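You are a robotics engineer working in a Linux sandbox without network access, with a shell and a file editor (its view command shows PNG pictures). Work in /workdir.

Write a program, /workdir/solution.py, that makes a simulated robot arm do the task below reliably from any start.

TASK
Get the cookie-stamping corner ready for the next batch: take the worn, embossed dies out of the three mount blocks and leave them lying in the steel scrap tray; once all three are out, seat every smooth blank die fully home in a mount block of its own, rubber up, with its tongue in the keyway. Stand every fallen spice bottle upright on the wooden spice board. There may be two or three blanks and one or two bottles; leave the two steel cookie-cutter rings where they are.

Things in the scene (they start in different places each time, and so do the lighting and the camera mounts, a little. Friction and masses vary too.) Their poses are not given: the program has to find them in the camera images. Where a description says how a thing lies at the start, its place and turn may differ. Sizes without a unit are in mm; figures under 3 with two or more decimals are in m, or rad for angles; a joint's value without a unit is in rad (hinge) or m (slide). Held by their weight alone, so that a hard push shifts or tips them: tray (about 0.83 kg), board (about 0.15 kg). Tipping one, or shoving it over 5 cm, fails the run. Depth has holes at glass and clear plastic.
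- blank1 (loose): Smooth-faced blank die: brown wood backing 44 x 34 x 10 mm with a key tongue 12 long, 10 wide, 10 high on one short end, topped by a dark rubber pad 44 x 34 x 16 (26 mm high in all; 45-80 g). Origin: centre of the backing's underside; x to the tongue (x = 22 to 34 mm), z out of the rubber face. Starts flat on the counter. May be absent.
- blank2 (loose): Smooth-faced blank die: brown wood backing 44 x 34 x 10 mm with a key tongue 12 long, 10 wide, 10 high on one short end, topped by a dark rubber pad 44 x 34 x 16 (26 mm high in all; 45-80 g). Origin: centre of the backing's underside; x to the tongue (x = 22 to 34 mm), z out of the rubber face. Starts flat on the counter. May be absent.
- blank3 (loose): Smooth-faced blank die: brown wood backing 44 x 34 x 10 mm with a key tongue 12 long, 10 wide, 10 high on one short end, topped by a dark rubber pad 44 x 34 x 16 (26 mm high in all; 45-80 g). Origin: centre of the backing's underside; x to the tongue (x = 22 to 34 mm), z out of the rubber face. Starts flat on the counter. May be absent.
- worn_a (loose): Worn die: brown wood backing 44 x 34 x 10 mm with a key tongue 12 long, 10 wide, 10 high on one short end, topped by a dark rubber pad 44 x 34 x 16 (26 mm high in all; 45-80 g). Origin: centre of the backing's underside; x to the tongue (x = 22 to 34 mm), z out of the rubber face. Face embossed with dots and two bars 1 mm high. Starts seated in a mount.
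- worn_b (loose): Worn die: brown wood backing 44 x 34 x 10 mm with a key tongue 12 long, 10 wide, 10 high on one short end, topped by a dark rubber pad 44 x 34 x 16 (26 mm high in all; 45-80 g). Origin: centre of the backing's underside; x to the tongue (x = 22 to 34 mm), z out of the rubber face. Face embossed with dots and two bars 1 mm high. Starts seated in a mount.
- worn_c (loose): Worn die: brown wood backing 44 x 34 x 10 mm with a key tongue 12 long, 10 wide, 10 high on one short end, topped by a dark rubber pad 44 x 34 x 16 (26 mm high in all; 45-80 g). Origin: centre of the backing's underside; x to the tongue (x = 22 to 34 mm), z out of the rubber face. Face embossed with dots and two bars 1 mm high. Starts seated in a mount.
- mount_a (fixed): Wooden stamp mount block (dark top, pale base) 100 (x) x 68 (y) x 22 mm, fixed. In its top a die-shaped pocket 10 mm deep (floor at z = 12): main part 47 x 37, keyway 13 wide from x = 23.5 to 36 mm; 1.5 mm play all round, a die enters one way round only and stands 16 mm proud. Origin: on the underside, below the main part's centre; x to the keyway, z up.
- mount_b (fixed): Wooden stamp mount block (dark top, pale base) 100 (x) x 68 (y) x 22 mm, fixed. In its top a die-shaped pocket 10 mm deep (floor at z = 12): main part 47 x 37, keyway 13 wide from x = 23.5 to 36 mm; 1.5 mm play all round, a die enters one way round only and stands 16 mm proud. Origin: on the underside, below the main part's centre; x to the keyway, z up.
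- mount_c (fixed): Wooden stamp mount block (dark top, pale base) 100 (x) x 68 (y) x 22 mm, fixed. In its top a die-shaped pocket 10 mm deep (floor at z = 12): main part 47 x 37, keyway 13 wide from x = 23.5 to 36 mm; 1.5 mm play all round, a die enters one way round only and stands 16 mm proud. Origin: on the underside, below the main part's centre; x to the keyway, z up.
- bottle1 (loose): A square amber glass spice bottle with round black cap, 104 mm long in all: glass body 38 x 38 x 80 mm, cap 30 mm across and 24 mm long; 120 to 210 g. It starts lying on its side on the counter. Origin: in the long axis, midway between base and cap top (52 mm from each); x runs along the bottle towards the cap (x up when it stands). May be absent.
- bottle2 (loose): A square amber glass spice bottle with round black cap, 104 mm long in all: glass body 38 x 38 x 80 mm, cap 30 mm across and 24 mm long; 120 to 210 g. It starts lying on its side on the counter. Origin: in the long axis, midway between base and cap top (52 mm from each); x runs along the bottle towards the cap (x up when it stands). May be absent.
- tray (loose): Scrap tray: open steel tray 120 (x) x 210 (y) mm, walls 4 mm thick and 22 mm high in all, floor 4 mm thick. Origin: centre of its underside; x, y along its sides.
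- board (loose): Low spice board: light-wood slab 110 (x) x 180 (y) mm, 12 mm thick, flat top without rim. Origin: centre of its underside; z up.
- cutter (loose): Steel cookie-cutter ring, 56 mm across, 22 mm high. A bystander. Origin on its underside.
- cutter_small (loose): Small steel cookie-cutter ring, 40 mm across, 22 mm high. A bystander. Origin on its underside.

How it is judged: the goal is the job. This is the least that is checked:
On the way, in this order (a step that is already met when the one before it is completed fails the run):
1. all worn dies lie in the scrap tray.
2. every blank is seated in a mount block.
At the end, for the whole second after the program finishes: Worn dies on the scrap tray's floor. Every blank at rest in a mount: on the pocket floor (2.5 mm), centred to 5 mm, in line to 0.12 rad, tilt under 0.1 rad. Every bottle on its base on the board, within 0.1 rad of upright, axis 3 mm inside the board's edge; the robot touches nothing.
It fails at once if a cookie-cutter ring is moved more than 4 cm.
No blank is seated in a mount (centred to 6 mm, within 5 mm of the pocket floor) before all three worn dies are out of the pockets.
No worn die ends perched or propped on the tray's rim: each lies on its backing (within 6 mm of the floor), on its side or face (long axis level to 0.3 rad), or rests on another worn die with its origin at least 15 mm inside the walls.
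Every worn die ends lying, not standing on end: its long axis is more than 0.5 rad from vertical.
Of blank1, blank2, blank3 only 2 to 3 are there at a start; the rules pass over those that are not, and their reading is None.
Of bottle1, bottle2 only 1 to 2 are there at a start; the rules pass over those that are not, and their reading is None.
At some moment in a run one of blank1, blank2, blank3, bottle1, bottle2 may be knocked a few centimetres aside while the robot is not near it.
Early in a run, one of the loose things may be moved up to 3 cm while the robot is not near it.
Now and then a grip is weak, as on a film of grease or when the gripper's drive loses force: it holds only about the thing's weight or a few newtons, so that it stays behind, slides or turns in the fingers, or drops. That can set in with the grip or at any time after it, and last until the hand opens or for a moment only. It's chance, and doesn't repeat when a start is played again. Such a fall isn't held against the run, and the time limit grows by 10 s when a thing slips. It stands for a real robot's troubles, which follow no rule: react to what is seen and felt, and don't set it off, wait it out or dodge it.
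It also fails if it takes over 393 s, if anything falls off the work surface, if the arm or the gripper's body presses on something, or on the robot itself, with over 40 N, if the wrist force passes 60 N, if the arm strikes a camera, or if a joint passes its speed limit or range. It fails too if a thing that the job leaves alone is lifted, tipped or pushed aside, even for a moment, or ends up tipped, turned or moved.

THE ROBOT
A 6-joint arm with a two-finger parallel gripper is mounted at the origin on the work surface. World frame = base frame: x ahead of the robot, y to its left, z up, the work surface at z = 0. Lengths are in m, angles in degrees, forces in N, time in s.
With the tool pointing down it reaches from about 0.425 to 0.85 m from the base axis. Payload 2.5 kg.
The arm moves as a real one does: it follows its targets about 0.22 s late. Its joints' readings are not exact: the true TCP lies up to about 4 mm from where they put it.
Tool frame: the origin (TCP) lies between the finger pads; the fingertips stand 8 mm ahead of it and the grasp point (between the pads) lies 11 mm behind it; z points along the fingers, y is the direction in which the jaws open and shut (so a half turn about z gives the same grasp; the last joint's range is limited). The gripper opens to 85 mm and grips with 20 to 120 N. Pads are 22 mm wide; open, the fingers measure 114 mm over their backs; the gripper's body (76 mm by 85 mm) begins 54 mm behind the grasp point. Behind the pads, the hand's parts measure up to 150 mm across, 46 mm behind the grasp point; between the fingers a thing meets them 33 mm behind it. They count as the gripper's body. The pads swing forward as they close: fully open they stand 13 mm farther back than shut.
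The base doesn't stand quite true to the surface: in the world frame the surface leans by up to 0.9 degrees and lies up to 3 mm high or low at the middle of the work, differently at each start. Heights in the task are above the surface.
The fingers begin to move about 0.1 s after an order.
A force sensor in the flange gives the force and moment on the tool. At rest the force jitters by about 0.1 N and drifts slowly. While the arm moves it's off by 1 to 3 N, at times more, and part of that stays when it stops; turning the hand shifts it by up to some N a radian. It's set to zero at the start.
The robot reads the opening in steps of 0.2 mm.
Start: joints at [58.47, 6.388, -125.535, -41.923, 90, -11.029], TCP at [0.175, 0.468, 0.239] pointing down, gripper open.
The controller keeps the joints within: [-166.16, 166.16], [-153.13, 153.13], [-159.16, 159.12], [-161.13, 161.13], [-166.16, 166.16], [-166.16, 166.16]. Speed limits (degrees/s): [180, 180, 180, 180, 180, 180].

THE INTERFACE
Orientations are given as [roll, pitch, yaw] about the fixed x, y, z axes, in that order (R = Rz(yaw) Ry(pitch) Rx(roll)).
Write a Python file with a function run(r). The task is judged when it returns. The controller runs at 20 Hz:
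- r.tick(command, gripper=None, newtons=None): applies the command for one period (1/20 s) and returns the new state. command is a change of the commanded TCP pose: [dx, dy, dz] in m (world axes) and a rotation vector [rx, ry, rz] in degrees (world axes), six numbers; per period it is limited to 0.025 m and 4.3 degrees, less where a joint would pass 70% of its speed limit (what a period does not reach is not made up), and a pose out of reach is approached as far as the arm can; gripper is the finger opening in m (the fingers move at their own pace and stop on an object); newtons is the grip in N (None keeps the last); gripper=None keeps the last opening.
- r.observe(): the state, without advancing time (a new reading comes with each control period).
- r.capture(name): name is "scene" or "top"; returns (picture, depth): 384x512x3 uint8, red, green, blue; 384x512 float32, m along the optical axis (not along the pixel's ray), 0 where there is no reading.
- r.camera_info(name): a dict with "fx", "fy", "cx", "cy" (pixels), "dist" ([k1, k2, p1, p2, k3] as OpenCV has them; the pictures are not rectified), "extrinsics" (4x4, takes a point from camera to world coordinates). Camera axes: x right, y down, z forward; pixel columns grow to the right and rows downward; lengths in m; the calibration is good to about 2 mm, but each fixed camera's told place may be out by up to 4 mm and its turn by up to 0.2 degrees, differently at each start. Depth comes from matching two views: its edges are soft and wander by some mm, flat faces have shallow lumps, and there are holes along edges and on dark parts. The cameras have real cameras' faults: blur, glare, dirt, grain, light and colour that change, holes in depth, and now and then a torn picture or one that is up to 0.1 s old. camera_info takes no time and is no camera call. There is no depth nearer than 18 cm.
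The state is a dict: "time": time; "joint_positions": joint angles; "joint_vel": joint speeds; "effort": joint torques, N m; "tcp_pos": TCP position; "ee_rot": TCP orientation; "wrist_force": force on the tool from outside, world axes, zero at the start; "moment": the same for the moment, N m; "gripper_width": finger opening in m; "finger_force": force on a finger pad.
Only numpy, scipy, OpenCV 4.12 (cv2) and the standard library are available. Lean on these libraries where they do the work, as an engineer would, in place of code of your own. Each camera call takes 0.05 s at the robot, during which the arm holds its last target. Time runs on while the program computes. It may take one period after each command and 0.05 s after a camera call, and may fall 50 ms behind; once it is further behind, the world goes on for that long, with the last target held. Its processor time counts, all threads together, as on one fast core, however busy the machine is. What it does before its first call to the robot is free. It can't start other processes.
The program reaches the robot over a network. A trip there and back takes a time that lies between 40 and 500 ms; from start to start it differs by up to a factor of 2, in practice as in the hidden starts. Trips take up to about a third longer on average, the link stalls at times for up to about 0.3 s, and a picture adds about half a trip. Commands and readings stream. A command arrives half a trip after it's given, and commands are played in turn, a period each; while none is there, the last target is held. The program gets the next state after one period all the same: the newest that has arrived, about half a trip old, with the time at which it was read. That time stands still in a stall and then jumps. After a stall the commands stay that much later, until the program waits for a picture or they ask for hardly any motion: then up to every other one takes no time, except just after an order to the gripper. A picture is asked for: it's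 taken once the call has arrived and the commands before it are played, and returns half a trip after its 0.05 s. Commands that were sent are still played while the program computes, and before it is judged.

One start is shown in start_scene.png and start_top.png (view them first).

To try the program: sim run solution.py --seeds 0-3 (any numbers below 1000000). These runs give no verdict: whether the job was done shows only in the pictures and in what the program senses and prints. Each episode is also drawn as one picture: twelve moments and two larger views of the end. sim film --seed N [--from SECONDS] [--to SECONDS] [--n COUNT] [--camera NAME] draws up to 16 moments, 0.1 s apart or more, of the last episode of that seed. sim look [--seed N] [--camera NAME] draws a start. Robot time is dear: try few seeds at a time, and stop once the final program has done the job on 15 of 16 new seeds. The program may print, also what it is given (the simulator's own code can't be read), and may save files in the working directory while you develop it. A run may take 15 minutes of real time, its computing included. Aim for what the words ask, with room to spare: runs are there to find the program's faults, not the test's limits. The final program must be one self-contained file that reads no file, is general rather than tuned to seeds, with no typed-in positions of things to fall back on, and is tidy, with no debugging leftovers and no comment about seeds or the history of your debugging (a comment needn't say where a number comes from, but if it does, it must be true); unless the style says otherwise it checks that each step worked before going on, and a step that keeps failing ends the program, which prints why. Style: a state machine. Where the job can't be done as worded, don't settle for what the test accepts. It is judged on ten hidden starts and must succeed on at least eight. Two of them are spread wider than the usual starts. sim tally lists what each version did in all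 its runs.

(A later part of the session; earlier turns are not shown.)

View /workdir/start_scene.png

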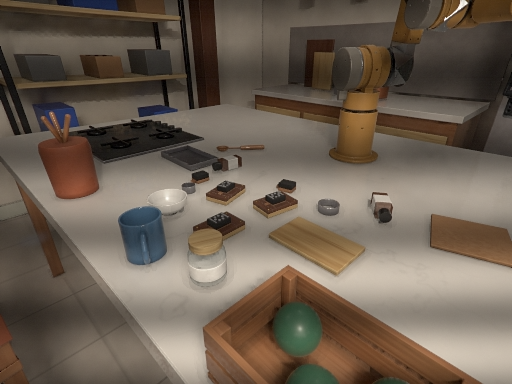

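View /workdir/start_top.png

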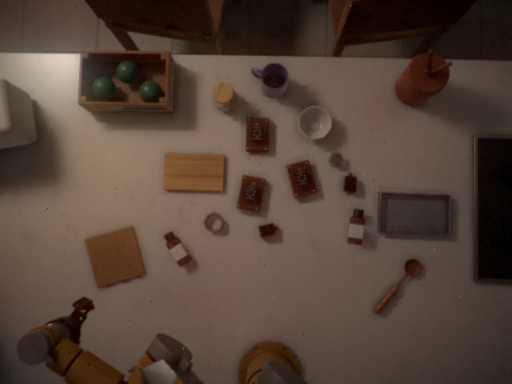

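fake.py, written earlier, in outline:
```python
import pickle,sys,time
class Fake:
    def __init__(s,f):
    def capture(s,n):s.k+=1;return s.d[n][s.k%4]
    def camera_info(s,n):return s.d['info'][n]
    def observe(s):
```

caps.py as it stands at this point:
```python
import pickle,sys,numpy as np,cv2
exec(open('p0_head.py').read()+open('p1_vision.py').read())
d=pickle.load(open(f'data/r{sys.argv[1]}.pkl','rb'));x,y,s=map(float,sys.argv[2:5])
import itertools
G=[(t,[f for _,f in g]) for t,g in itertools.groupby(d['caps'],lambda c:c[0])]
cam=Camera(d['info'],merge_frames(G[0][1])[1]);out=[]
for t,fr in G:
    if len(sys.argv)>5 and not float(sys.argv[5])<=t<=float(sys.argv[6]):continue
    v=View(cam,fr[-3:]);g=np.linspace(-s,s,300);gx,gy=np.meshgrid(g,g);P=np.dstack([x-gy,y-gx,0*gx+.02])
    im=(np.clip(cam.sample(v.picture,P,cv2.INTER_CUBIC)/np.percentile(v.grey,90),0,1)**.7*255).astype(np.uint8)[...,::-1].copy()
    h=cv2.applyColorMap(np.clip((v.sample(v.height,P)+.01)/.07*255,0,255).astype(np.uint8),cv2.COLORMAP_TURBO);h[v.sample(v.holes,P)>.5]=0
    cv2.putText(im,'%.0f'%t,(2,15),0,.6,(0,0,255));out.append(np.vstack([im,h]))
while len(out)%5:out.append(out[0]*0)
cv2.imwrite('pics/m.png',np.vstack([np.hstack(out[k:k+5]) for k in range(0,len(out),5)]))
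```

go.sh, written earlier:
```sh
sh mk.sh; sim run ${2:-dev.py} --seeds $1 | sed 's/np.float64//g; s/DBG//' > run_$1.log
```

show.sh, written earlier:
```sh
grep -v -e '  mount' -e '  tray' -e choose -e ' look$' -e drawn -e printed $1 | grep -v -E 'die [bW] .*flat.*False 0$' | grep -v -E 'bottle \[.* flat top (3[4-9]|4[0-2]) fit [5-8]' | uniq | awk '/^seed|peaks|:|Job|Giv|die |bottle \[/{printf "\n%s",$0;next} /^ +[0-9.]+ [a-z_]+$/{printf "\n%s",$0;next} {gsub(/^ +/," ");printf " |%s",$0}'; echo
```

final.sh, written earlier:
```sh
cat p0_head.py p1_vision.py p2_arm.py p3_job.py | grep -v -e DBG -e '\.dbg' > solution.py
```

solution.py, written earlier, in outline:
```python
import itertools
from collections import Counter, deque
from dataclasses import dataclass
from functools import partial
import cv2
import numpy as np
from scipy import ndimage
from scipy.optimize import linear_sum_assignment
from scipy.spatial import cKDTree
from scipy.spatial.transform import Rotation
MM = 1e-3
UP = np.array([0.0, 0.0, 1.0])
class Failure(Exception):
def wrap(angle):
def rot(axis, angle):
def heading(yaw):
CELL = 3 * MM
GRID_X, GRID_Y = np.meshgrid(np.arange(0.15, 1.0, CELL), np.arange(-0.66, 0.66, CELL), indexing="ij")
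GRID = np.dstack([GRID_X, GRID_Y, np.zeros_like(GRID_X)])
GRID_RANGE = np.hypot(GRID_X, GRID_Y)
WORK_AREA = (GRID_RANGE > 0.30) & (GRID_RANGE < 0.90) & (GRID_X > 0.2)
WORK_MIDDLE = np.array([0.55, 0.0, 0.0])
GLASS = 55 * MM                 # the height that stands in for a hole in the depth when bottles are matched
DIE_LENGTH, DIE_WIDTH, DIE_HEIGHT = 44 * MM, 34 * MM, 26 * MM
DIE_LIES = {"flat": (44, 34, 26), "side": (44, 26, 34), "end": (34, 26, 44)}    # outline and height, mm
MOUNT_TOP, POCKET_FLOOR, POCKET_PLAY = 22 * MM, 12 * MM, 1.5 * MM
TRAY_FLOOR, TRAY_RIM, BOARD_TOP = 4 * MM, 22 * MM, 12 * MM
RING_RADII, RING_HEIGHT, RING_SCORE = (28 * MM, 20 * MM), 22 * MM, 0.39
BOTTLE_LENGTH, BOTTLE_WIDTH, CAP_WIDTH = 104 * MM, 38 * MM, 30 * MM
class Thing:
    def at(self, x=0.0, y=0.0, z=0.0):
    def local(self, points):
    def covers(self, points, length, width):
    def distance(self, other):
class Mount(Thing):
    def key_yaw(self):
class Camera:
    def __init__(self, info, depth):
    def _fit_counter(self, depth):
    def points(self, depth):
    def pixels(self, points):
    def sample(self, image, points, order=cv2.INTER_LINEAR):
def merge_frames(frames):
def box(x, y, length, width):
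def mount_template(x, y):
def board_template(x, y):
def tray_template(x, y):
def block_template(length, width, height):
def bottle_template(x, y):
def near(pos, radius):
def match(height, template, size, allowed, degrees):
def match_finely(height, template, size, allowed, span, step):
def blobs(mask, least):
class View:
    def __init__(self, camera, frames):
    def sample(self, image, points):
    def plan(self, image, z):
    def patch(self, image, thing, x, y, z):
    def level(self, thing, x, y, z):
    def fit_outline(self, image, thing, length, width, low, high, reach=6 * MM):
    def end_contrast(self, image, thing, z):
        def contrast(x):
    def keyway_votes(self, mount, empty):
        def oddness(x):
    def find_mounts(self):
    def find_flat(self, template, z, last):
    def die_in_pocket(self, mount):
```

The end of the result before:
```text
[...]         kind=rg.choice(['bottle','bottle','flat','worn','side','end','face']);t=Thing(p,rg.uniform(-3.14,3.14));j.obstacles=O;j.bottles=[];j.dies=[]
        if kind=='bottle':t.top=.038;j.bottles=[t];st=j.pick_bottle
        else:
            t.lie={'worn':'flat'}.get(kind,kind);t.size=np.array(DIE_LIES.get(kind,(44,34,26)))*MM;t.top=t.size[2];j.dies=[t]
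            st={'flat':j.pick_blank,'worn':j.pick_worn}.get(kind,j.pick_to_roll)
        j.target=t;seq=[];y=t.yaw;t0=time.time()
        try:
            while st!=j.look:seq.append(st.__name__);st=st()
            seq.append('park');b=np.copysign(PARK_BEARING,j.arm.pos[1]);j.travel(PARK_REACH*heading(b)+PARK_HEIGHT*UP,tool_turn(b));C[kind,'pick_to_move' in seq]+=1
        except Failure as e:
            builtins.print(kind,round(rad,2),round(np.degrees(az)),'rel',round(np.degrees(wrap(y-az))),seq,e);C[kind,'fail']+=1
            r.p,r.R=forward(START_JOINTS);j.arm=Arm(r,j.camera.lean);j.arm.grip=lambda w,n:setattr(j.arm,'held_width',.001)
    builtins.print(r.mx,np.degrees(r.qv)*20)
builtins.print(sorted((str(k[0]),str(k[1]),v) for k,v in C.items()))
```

```bash
cd /workdir && cat > t9.py <<'E'
from fake import *
import fake,glob,builtins
class F3(Fake):
    def __init__(s,f):
        Fake.__init__(s,f);s.G=[(t,[f for _,f in g]) for t,g in itertools.groupby(s.d['caps'],lambda c:c[0])]
    def capture(s,n):s.k+=1;return s.G[0][1][s.k%4]
    def camera_info(s,n):return s.d['info']
fake.print=lambda *a:None
for f in sorted(glob.glob('data/r*.pkl')):
    r=F3(f);j=Job(r);j.survey();n=[len(j.rings)]
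    for t,g in r.G[1:]:
        if '34966' in f and t>160:break
        j.understand(View(j.camera,g[-3:]));n.append(len(j.rings))
    builtins.print(f,n,[(p[:2].round(3).tolist(),round(q*1e3)) for p,q in j.rings])
    if '34966' in f:
        fake.print=builtins.print
        j.target=b=j.bottles[0];j.take=lambda g:builtins.print('take',b.local(g.pos).round(3),g.opening,g.gap,g.turn[:,2].round(2))
        builtins.print(b.local(np.array([p for p,_ in j.rings])).round(3))
        st=j.pick_bottle();builtins.print(st.__name__)
        if st==j.pick_to_move:st()
        fake.print=lambda *a:None
E
python3 t9.py
```

```text
data/r11811.pkl [3, 3, 3, 3, 3, 3, 3, 3] [([0.396, 0.0], 20), ([0.558, 0.057], 28), ([0.396, -0.489], 20)]
data/r3028.pkl [3, 3, 3, 3, 3, 3, 3] [([0.474, -0.036], 28), ([0.675, -0.105], 20), ([0.372, -0.474], 20)]
data/r34966.pkl [3, 3, 3, 3, 3, 3] [([0.549, 0.024], 28), ([0.426, -0.51], 20), ([0.435, -0.078], 20)]
[[ 0.113  0.152  0.   ]
 [ 0.027 -0.389  0.   ]
 [ 0.006  0.043  0.   ]]
pick_to_move
take [-0.011 -0.     0.032] 0.06 0.004000000000000002 [-0. -0. -1.]
data/r40313.pkl [3, 3, 3, 3, 3, 3] [([0.513, -0.207], 20), ([0.534, 0.093], 28), ([0.345, -0.381], 20)]
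data/r43356.pkl [3, 3, 3, 3, 3, 3, 3, 3, 3, 3] [([0.66, 0.081], 28), ([0.51, -0.096], 20), ([0.402, -0.528], 20)]
data/r47648.pkl [3, 3, 3, 3, 3, 3, 3, 3, 3, 3] [([0.408, -0.486], 20), ([0.549, 0.033], 28), ([0.561, -0.105], 20)]
data/r50474.pkl [3, 3, 3, 3, 3, 3, 3, 3, 3, 3] [([0.432, -0.501], 20), ([0.543, -0.084], 20), ([0.537, 0.06], 28)]
data/r60779.pkl [3, 3, 3, 3, 3, 3, 3, 3, 3] [([0.48, -0.12], 20), ([0.576, 0.063], 28), ([0.39, -0.51], 20)]
data/r6228.pkl [3, 3, 3, 4, 4, 4, 4, 4, 4, 4] [([0.405, -0.453], 20), ([0.531, -0.051], 20), ([0.552, 0.12], 28), ([0.759, -0.156], 28)]
data/r70945.pkl [3, 3, 3, 3, 3, 3, 3, 3, 3] [([0.393, -0.519], 20), ([0.426, -0.153], 20), ([0.549, 0.129], 28)]
data/r73939.pkl [3, 3, 3, 3, 3, 3, 3, 3, 3, 3, 3, 3] [([0.519, 0.09], 28), ([0.399, -0.513], 20), ([0.51, -0.102], 20)]
data/r7425.pkl [3, 3, 3, 3, 3, 3, 3, 3, 3] [([0.405, -0.507], 20), ([0.561, 0.081], 28), ([0.567, -0.111], 20)]
data/r81573.pkl [3, 3, 3, 3, 3, 3, 3, 3, 3, 3, 3, 3] [([0.687, 0.0], 28), ([0.522, -0.069], 20), ([0.363, -0.522], 20)]
data/r91479.pkl [3, 3, 3, 3, 3, 3, 3, 3, 3, 3, 3, 3, 3] [([0.51, -0.18], 20), ([0.543, 0.006], 28), ([0.435, -0.531], 20)]
data/r91560.pkl [3, 3, 3, 3, 3, 3, 3, 3, 3, 3, 3, 3] [([0.588, 0.093], 28), ([0.519, 0.063], 20), ([0.408, -0.504], 20)]
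```

```bash
cd /workdir && cat go.sh show.sh; cp data/r34966.pkl /tmp/old34966.pkl; sh go.sh 8 >/dev/null 2>&1; sh show.sh run_8.log | tail -50; python3 caps.py 34966 0.5 -0.1 0.16 120 400
```

View /workdir/pics/m.png

```text
sh mk.sh; sim run ${2:-dev.py} --seeds $1 | sed 's/np.float64//g; s/DBG//' > run_$1.log
grep -v -e '  mount' -e '  tray' -e '  ring'  -e ' choose$' -e ' look$' -e drawn -e printed $1 | grep -v -E 'die [bW] .*flat.*False 0$' | grep -v -E 'bottle \[.* flat top (3[4-9]|4[0-2]) fit [5-8]' | uniq | awk '/^seed|peaks|:|Job|Giv|die |bottle \[/{printf "\n%s",$0;next} /^ +[0-9.]+ [a-z_]+$/{printf "\n%s",$0;next} {gsub(/^ +/," ");printf " |%s",$0}'; echo

seed 8: ran (211.8 s, 10.18 s of it while the program computed)
  peaks (forces smoothed over 0.04 s; joint_speed as a share of its limit): {'wrist_N': 28.54, 'joint_speed': 0.52}
     1.9 locate_pocket | room 17 -1 | offset [-5.2  2.3 -1.3]
     21.8 pull_worn
     24.4 scrap_worn | early -0.3 False
     36.7 locate_pocket | room 13 1 | offset [-2.4  4.4 -1.4]
     55.3 pull_worn
     57.5 scrap_worn | early -0.1 False
     70.4 locate_pocket | room 17 1 | offset [-4.2  3.1 -1.7]
     87.8 pull_worn
     90.2 scrap_worn | early 2.3 False
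     102.0 pick_blank | gaps [((2.4), 43), ((27.4), 60)] | squeeze 43.4 | width 32.0 force 64
     119.1 seat_blank | seat 0 0 early -0.1 False
     129.8 pick_blank | gaps [((30.5), 50), ((22.7), 60)] | squeeze 43.5 | width 32.0 force 64
     147.3 seat_blank | seat 0 0 early 0.5 False
     160.6 pick_bottle
     160.6 pick_to_move | width 36.4 force 65
     170.8 put_down | early 0.3 False
     181.0 pick_bottle | roll gap 6 [ -39.   42. -101.  -18.   86.   -6.] [ -60.   61. -104.  -75.  145.  -89.] | width 37.1 force 65
     193.3 stand_bottle | early 3.0 False
       bottle [ 0.55  -0.385  0.   ] 0 standing top 113 fit 0.0
    Job done after 208 s.
    peaks [(83, 28), (126, 28)] | id 34966 maxF at 83.2417 |1 run
```

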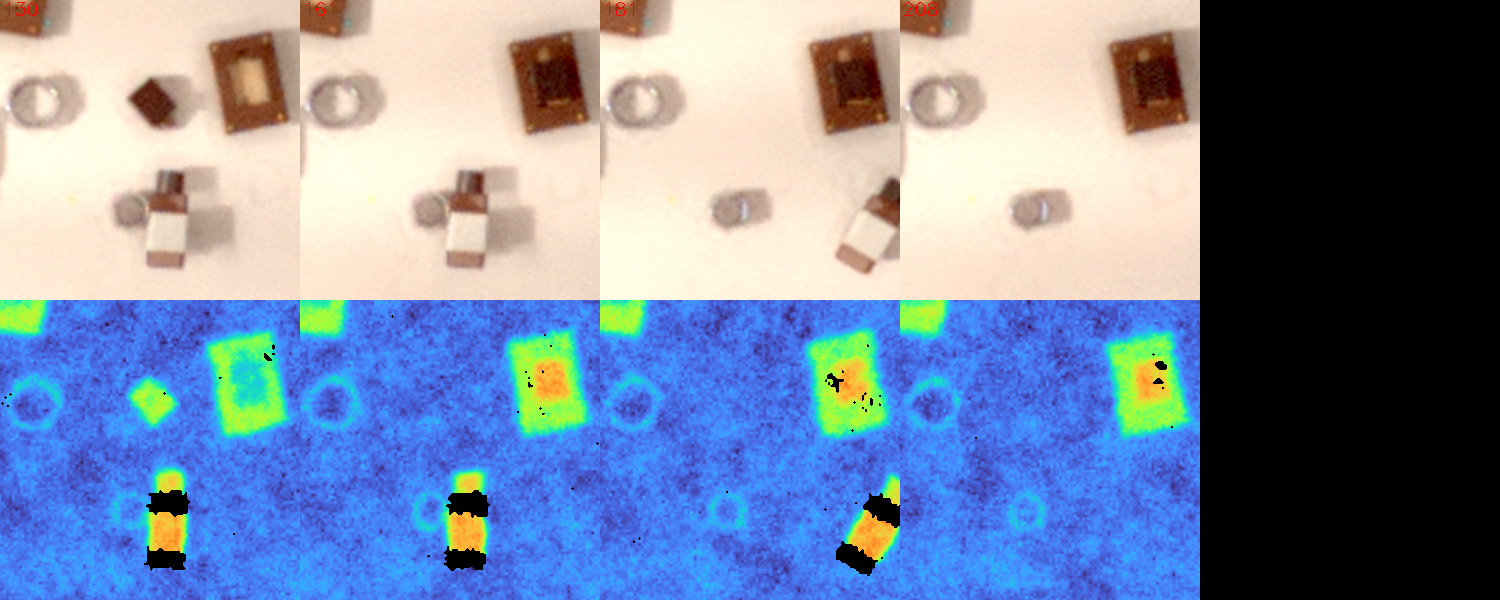

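```bash
cd /workdir && sh final.sh; python3 -c "import solution"; awk 'length>120' solution.py; grep -i -e dbg -e seed solution.py; python3 -m pyflakes solution.py 2>&1 | head; md5sum solution.py; wc -l solution.py; cat ends.py; sim run solution.py --seeds 200-207 | tee f2.log
```

```text
4cb20d65be31d7eef2eb38f14ddb4416  solution.py
1405 solution.py
import sys,re,cv2,numpy as np
F=re.findall(r'seed (\d+) drawn, picture: (\S+)',''.join(open(f).read() for f in sys.argv[1:]));o=[]
for s,f in F:
    im=cv2.imread(f)[675:].astype(float);a=im[50:310,110:520];b=im[130:390,650:1130]
    r=np.hstack([np.clip(x/np.percentile(x,90),0,1.15)**.8*215 for x in(a,b)]);r=cv2.resize(np.clip(r,0,255).astype(np.uint8),None,fx=1.75,fy=1.75,interpolation=cv2.INTER_CUBIC)
    cv2.putText(r,s,(5,25),0,.9,(0,0,255),2);o.append(r)
cv2.imwrite('pics/m.png',np.vstack(o))
seed 200: ran (215.58 s, 9.73 s of it while the program computed)
  peaks (forces smoothed over 0.04 s; joint_speed as a share of its limit): {'wrist_N': 28.54, 'joint_speed': 0.52}
  printed:
    Job done after 212 s.
seed 201: ran (257.79 s, 13.78 s of it while the program computed)
  peaks (forces smoothed over 0.04 s; joint_speed as a share of its limit): {'wrist_N': 26.03, 'joint_speed': 0.49}
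  printed:
    put_down: the thing slipped out of the fingers
    Job done after 254 s.
seed 202: ran (206.7 s, 10.43 s of it while the program computed)
  peaks (forces smoothed over 0.04 s; joint_speed as a share of its limit): {'wrist_N': 26.71, 'joint_speed': 0.52}
  printed:
    Job done after 203 s.
seed 203: ran (240.73 s, 12.34 s of it while the program computed)
  peaks (forces smoothed over 0.04 s; joint_speed as a share of its limit): {'wrist_N': 29.32, 'joint_speed': 0.46}
  printed:
    scrap_worn: the thing slipped out of the fingers
    seat_blank: the thing slipped out of the fingers
    Job done after 237 s.
seed 204: stopped at 413.01 s: out of time (413.01 s, 24.19 s of it while the program computed)
  peaks (forces smoothed over 0.04 s; joint_speed as a share of its limit): {'wrist_N': 26.38, 'joint_speed': 0.46}
  printed:
    scrap_worn: the thing slipped out of the fingers
seed 205: ran (177.37 s, 8.3 s of it while the program computed)
  peaks (forces smoothed over 0.04 s; joint_speed as a share of its limit): {'wrist_N': 26.03, 'joint_speed': 0.52}
  printed:
    Job done after 174 s.
seed 206: ran (268.57 s, 13.67 s of it while the program computed)
  peaks (forces smoothed over 0.04 s; joint_speed as a share of its limit): {'wrist_N': 28.92, 'joint_speed': 0.53}
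  printed:
    Job done after 265 s.
seed 207: ran (203.53 s, 10.06 s of it while the program computed)
  peaks (forces smoothed over 0.04 s; joint_speed as a share of its limit): {'wrist_N': 27.55, 'joint_speed': 0.52}
  printed:
    Job done after 200 s.
seed 200 drawn, picture: /workdir/pics/film_51_200.png
seed 201 drawn, picture: /workdir/pics/film_51_201.png
seed 202 drawn, picture: /workdir/pics/film_51_202.png
seed 203 drawn, picture: /workdir/pics/film_51_203.png
seed 204 drawn, picture: /workdir/pics/film_51_204.png
seed 205 drawn, picture: /workdir/pics/film_51_205.png
seed 206 drawn, picture: /workdir/pics/film_51_206.png
seed 207 drawn, picture: /workdir/pics/film_51_207.png
8 run
```

View /workdir/pics/film_51_204.png

```bash
cd /workdir && sim film --seed 204 --n 16 --camera top; sim film --help | head -20
```

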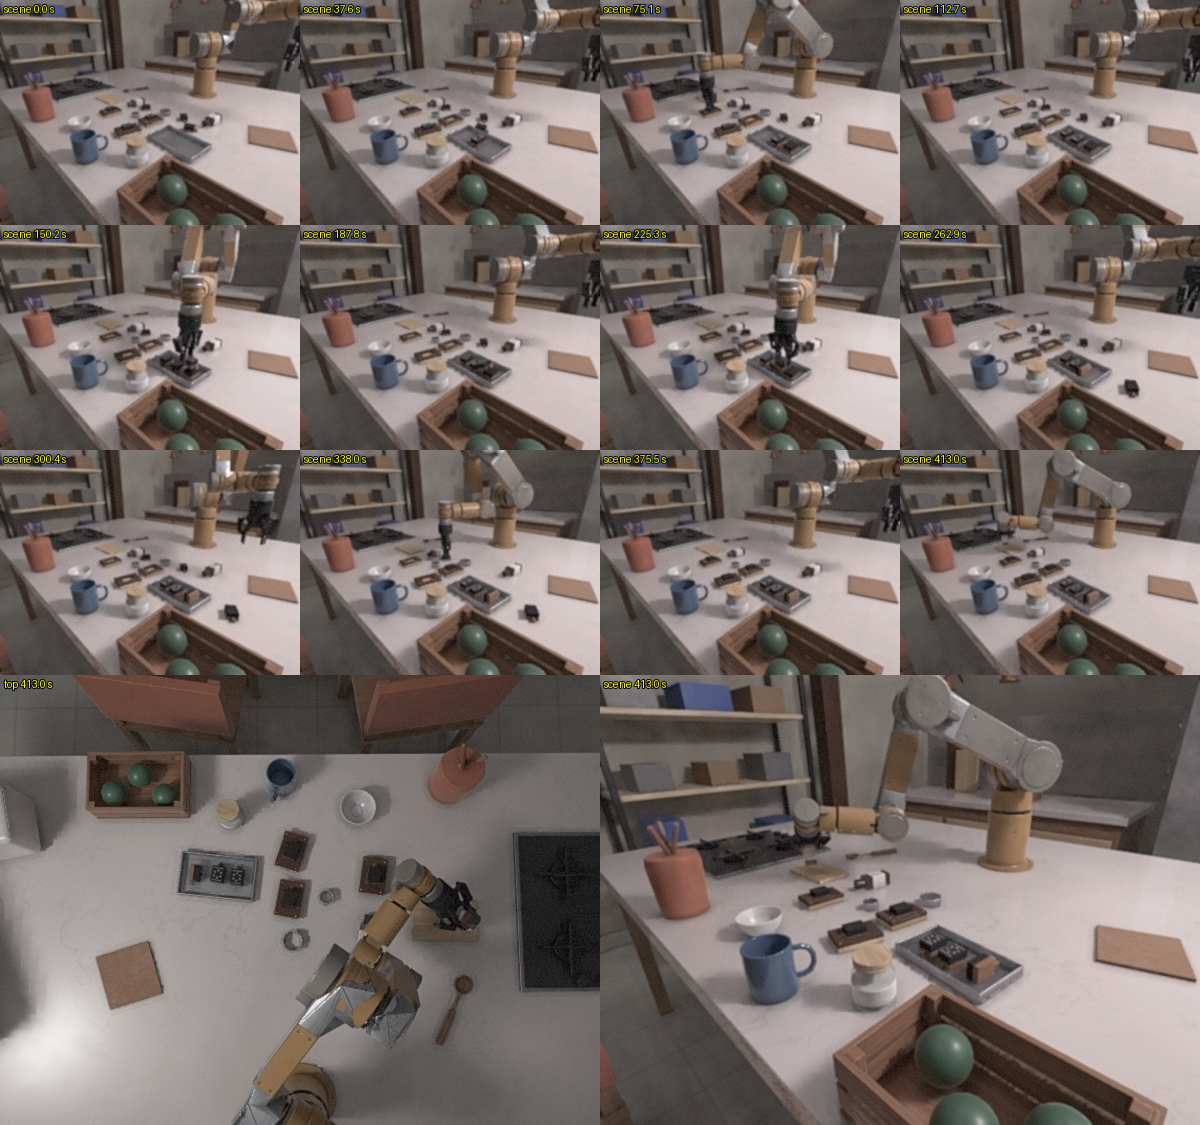

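```text
picture: /workdir/pics/part_2_204.png
usage: sim film [-h] [--seed SEED] [--from START] [--to STOP] [--n N]
                [--camera CAMERA]

options:
  -h, --help       show this help message and exit
  --seed SEED
  --from START
  --to STOP
  --n N
  --camera CAMERA
```

View /workdir/pics/part_2_204.png

```bash
cd /workdir && sim film --seed 204 --from 5 --to 125 --n 16 --camera scene;sim film --seed 204 --from 125 --to 290 --n 16 --camera scene; ls -t pics | head -3
```

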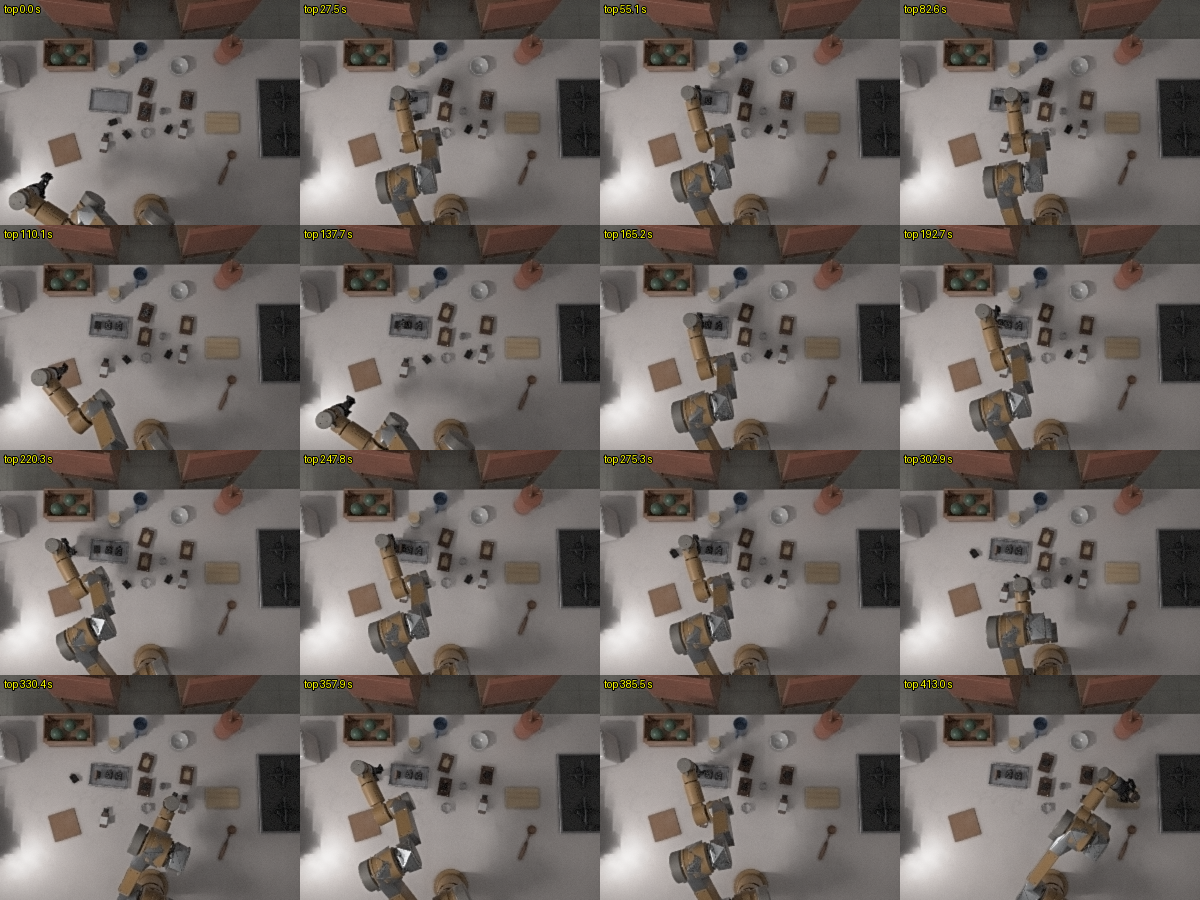

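```text
picture: /workdir/pics/part_3_204.png
picture: /workdir/pics/part_4_204.png
part_4_204.png
part_3_204.png
part_2_204.png
```

View /workdir/pics/part_3_204.png

```bash
cd /workdir && sh go.sh 204 >/dev/null 2>&1; sh show.sh run_204.log
```

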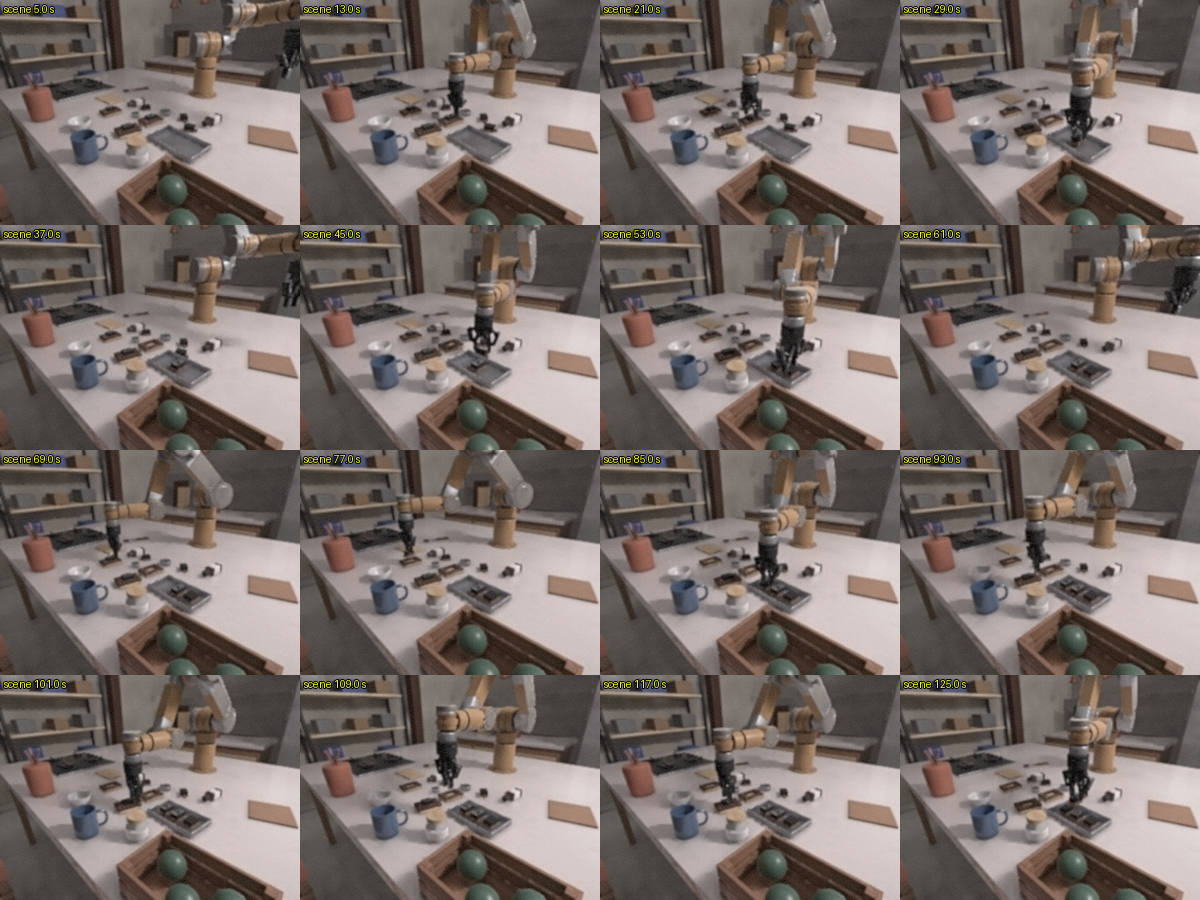

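```text

seed 204: stopped at 346.52 s: the program stopped with an error, or used up its computing time (346.52 s, 20.52 s of it while the program computed)
  peaks (forces smoothed over 0.04 s; joint_speed as a share of its limit): {'wrist_N': 27.0, 'joint_speed': 0.53}
     1.6 locate_pocket | room 16 1 | offset [-6.2  4.9  1.2]
     20.5 pull_worn
     22.9 scrap_worn | early 0.3 False
       die b [0.512 0.176 0.   ] 104 flat top 26 fit 4.6 emb 0.067 True [0.0014 0.0038 0.3795]
     34.2 locate_pocket | room 22 1 | offset [-6.   5.6  0.6]
     51.4 pull_worn
     53.5 scrap_worn | early 0.5 False
       die b [0.512 0.176 0.   ] 104 flat top 26 fit 4.8 emb 0.073 True [0.0017 0.0064 0.3806]
     65.7 locate_pocket | room 21 1 | offset [-5.8  4.6  0.6]
     82.2 pull_worn
     84.3 scrap_worn | early 0.6 False
       die W [0.512 0.176 0.   ] 104 flat top 26 fit 4.7 emb 0.062 True [0.0026 0.0049 0.3781]
       die b [0.597 0.167 0.   ] -6 flat top 30 fit 3.7 emb 0.041 True [ 0.0035 -0.0016  0.5983]
     95.4 pick_worn | width 42.0 force 65
     104.6 scrap_worn | early 25.9 False
       die W [0.512 0.176 0.   ] 104 flat top 26 fit 4.7 emb 0.062 True [0.0026 0.0049 0.3781]
       die b [0.599 0.168 0.   ] -3 flat top 30 fit 3.4 emb 0.049 True [0.0037 0.0011 0.623 ] | early 25.9 False
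       die W [0.609 0.298 0.   ] 27 propped top 25 fit 14.3 emb 0.087 True [0.03   0.0028 0.4295]
       die W [0.6   0.253 0.   ] -105 propped top 40 fit 13.9 emb 0.133 True [ 0.0268 -0.0076  0.5537]
     122.0 pick_worn | width 34.9 force 66
     132.2 scrap_worn | early 14.3 False
       die W [0.6   0.253 0.   ] -105 propped top 40 fit 13.9 emb 0.133 True [ 0.0268 -0.0076  0.5537]
       die W [0.609 0.275 0.   ] -4 propped top 27 fit 4.3 emb 0.093 True [0.007  0.0011 0.4955] | early 14.1 False
       die W [0.608 0.274 0.   ] -6 flat top 30 fit 6.9 emb 0.082 True [0.0025 0.0024 0.492 ]
       die b [0.564 0.225 0.   ] 75 side top 38 fit 5.6 emb 0.142 True [ 6.000e-04 -2.200e-03  6.629e-01]
       die W [0.599 0.168 0.   ] -4 flat top 30 fit 3.9 emb 0.055 True [0.0037 0.0022 0.6118]
     153.6 pick_to_roll
     153.6 pick_to_move | width 41.5 force 66
     163.3 put_down | early 1.1 False
       die b [ 0.441 -0.102  0.   ] -30 flatTraceback (most recent call last): | File "/workdir/dev.py", line 1445, in run | pickle.dump(dict(log=log,caps=caps,info=r.camera_info('top')),open(f'/workdir/data/r{k}.pkl','wb')) | ~~~~~~~~~~~^^^^^^^^^^^^^^^^^^^^^^^^^^^^^^^^^^^^^^^^^^^^^^^^^^^^^^^^^^^^^^^^^^^^^^^^^^^^^^^^^^^^^^^^
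    OSError: [Errno 27] File too large | top 26 fit 4.1 emb 0.013 False 0
       die b [0.474 0.309 0.   ] -15 side top 34 fit 5.2 emb 0.313 True [-4.000e-04 -1.800e-03  5.245e-01]
       die W [0.599 0.168 0.   ] -3 flat top 30 fit 3.5 emb 0.058 True [0.0009 0.003  0.6239]
       die W [0.609 0.275 0.   ] 2 flat top 30 fit 3.9 emb 0.092 True [0.0018 0.0007 0.4868]
     174.4 pick_to_roll | roll gap 5 [ 34.  54. -78.  -5.  63. -31.] [  12.   50.  -89.  -12.  118. -148.] | width 41.8 force 65
     185.3 put_down | early 5.2 False
       die b [0.476 0.31  0.   ] -119 flat top 26 fit 3.7 emb 0.020 True [ 0.0005 -0.0039  0.2295]
     196.8 pick_blank | gaps [((31.6), 50), ((22.0), 60)] | squeeze 43.4 | width 32.0 force 64
     212.7 seat_blank | seat 0 0 early 0.0 False
     224.3 pick_blank | gaps [((40.8), 50), ((43.3), 60)] | squeeze 43.5 | width 32.1 force 64
     240.7 seat_blank | seat 0 0 early -0.7 False
     252.3 pick_blank | gaps [((14.5), 50), ((-0.0), 60)] | width 32.0 force 64
     262.3 seat_blank | seat 0 0 early -0.5 False
     273.3 pick_bottle | roll gap 8 [  14.   37. -117.  -31.  103.   20.] [-35.  67. -98. -82.  36.  81.] | width 37.1 force 66
     286.0 stand_bottle
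    stand_bottle: the thing slipped out of the fingers
     286.8 recover | lost at [0.367 0.248 0.069]
     290.2 pick_bottle | roll gap 7 [  14.   36. -117.  -30.  103.   20.] [-35.  66. -98. -81.  36.  81.] | width 36.9 force 67
     301.3 stand_bottle | early 0.8 False
       bottle [ 0.474 -0.438  0.   ] 0 standing top 112 fit 0.0
     316.5 pick_bottle | roll gap 21 [ -30.   41. -104.  -22.   80.  -15.] [ -28.   60. -108.  -75.   35.   94.] | width 37.1 force 66
     328.6 stand_bottle | early 1.2 False
       bottle [ 0.475 -0.439  0.   ] 0 standing top 113 fit 0.0
       bottle [ 0.478 -0.346  0.   ] 0 standing top 115 fit 0.0
    Job done after 344 s.
    peaks [] | id 63333 maxF at 47.1 |1 run
```

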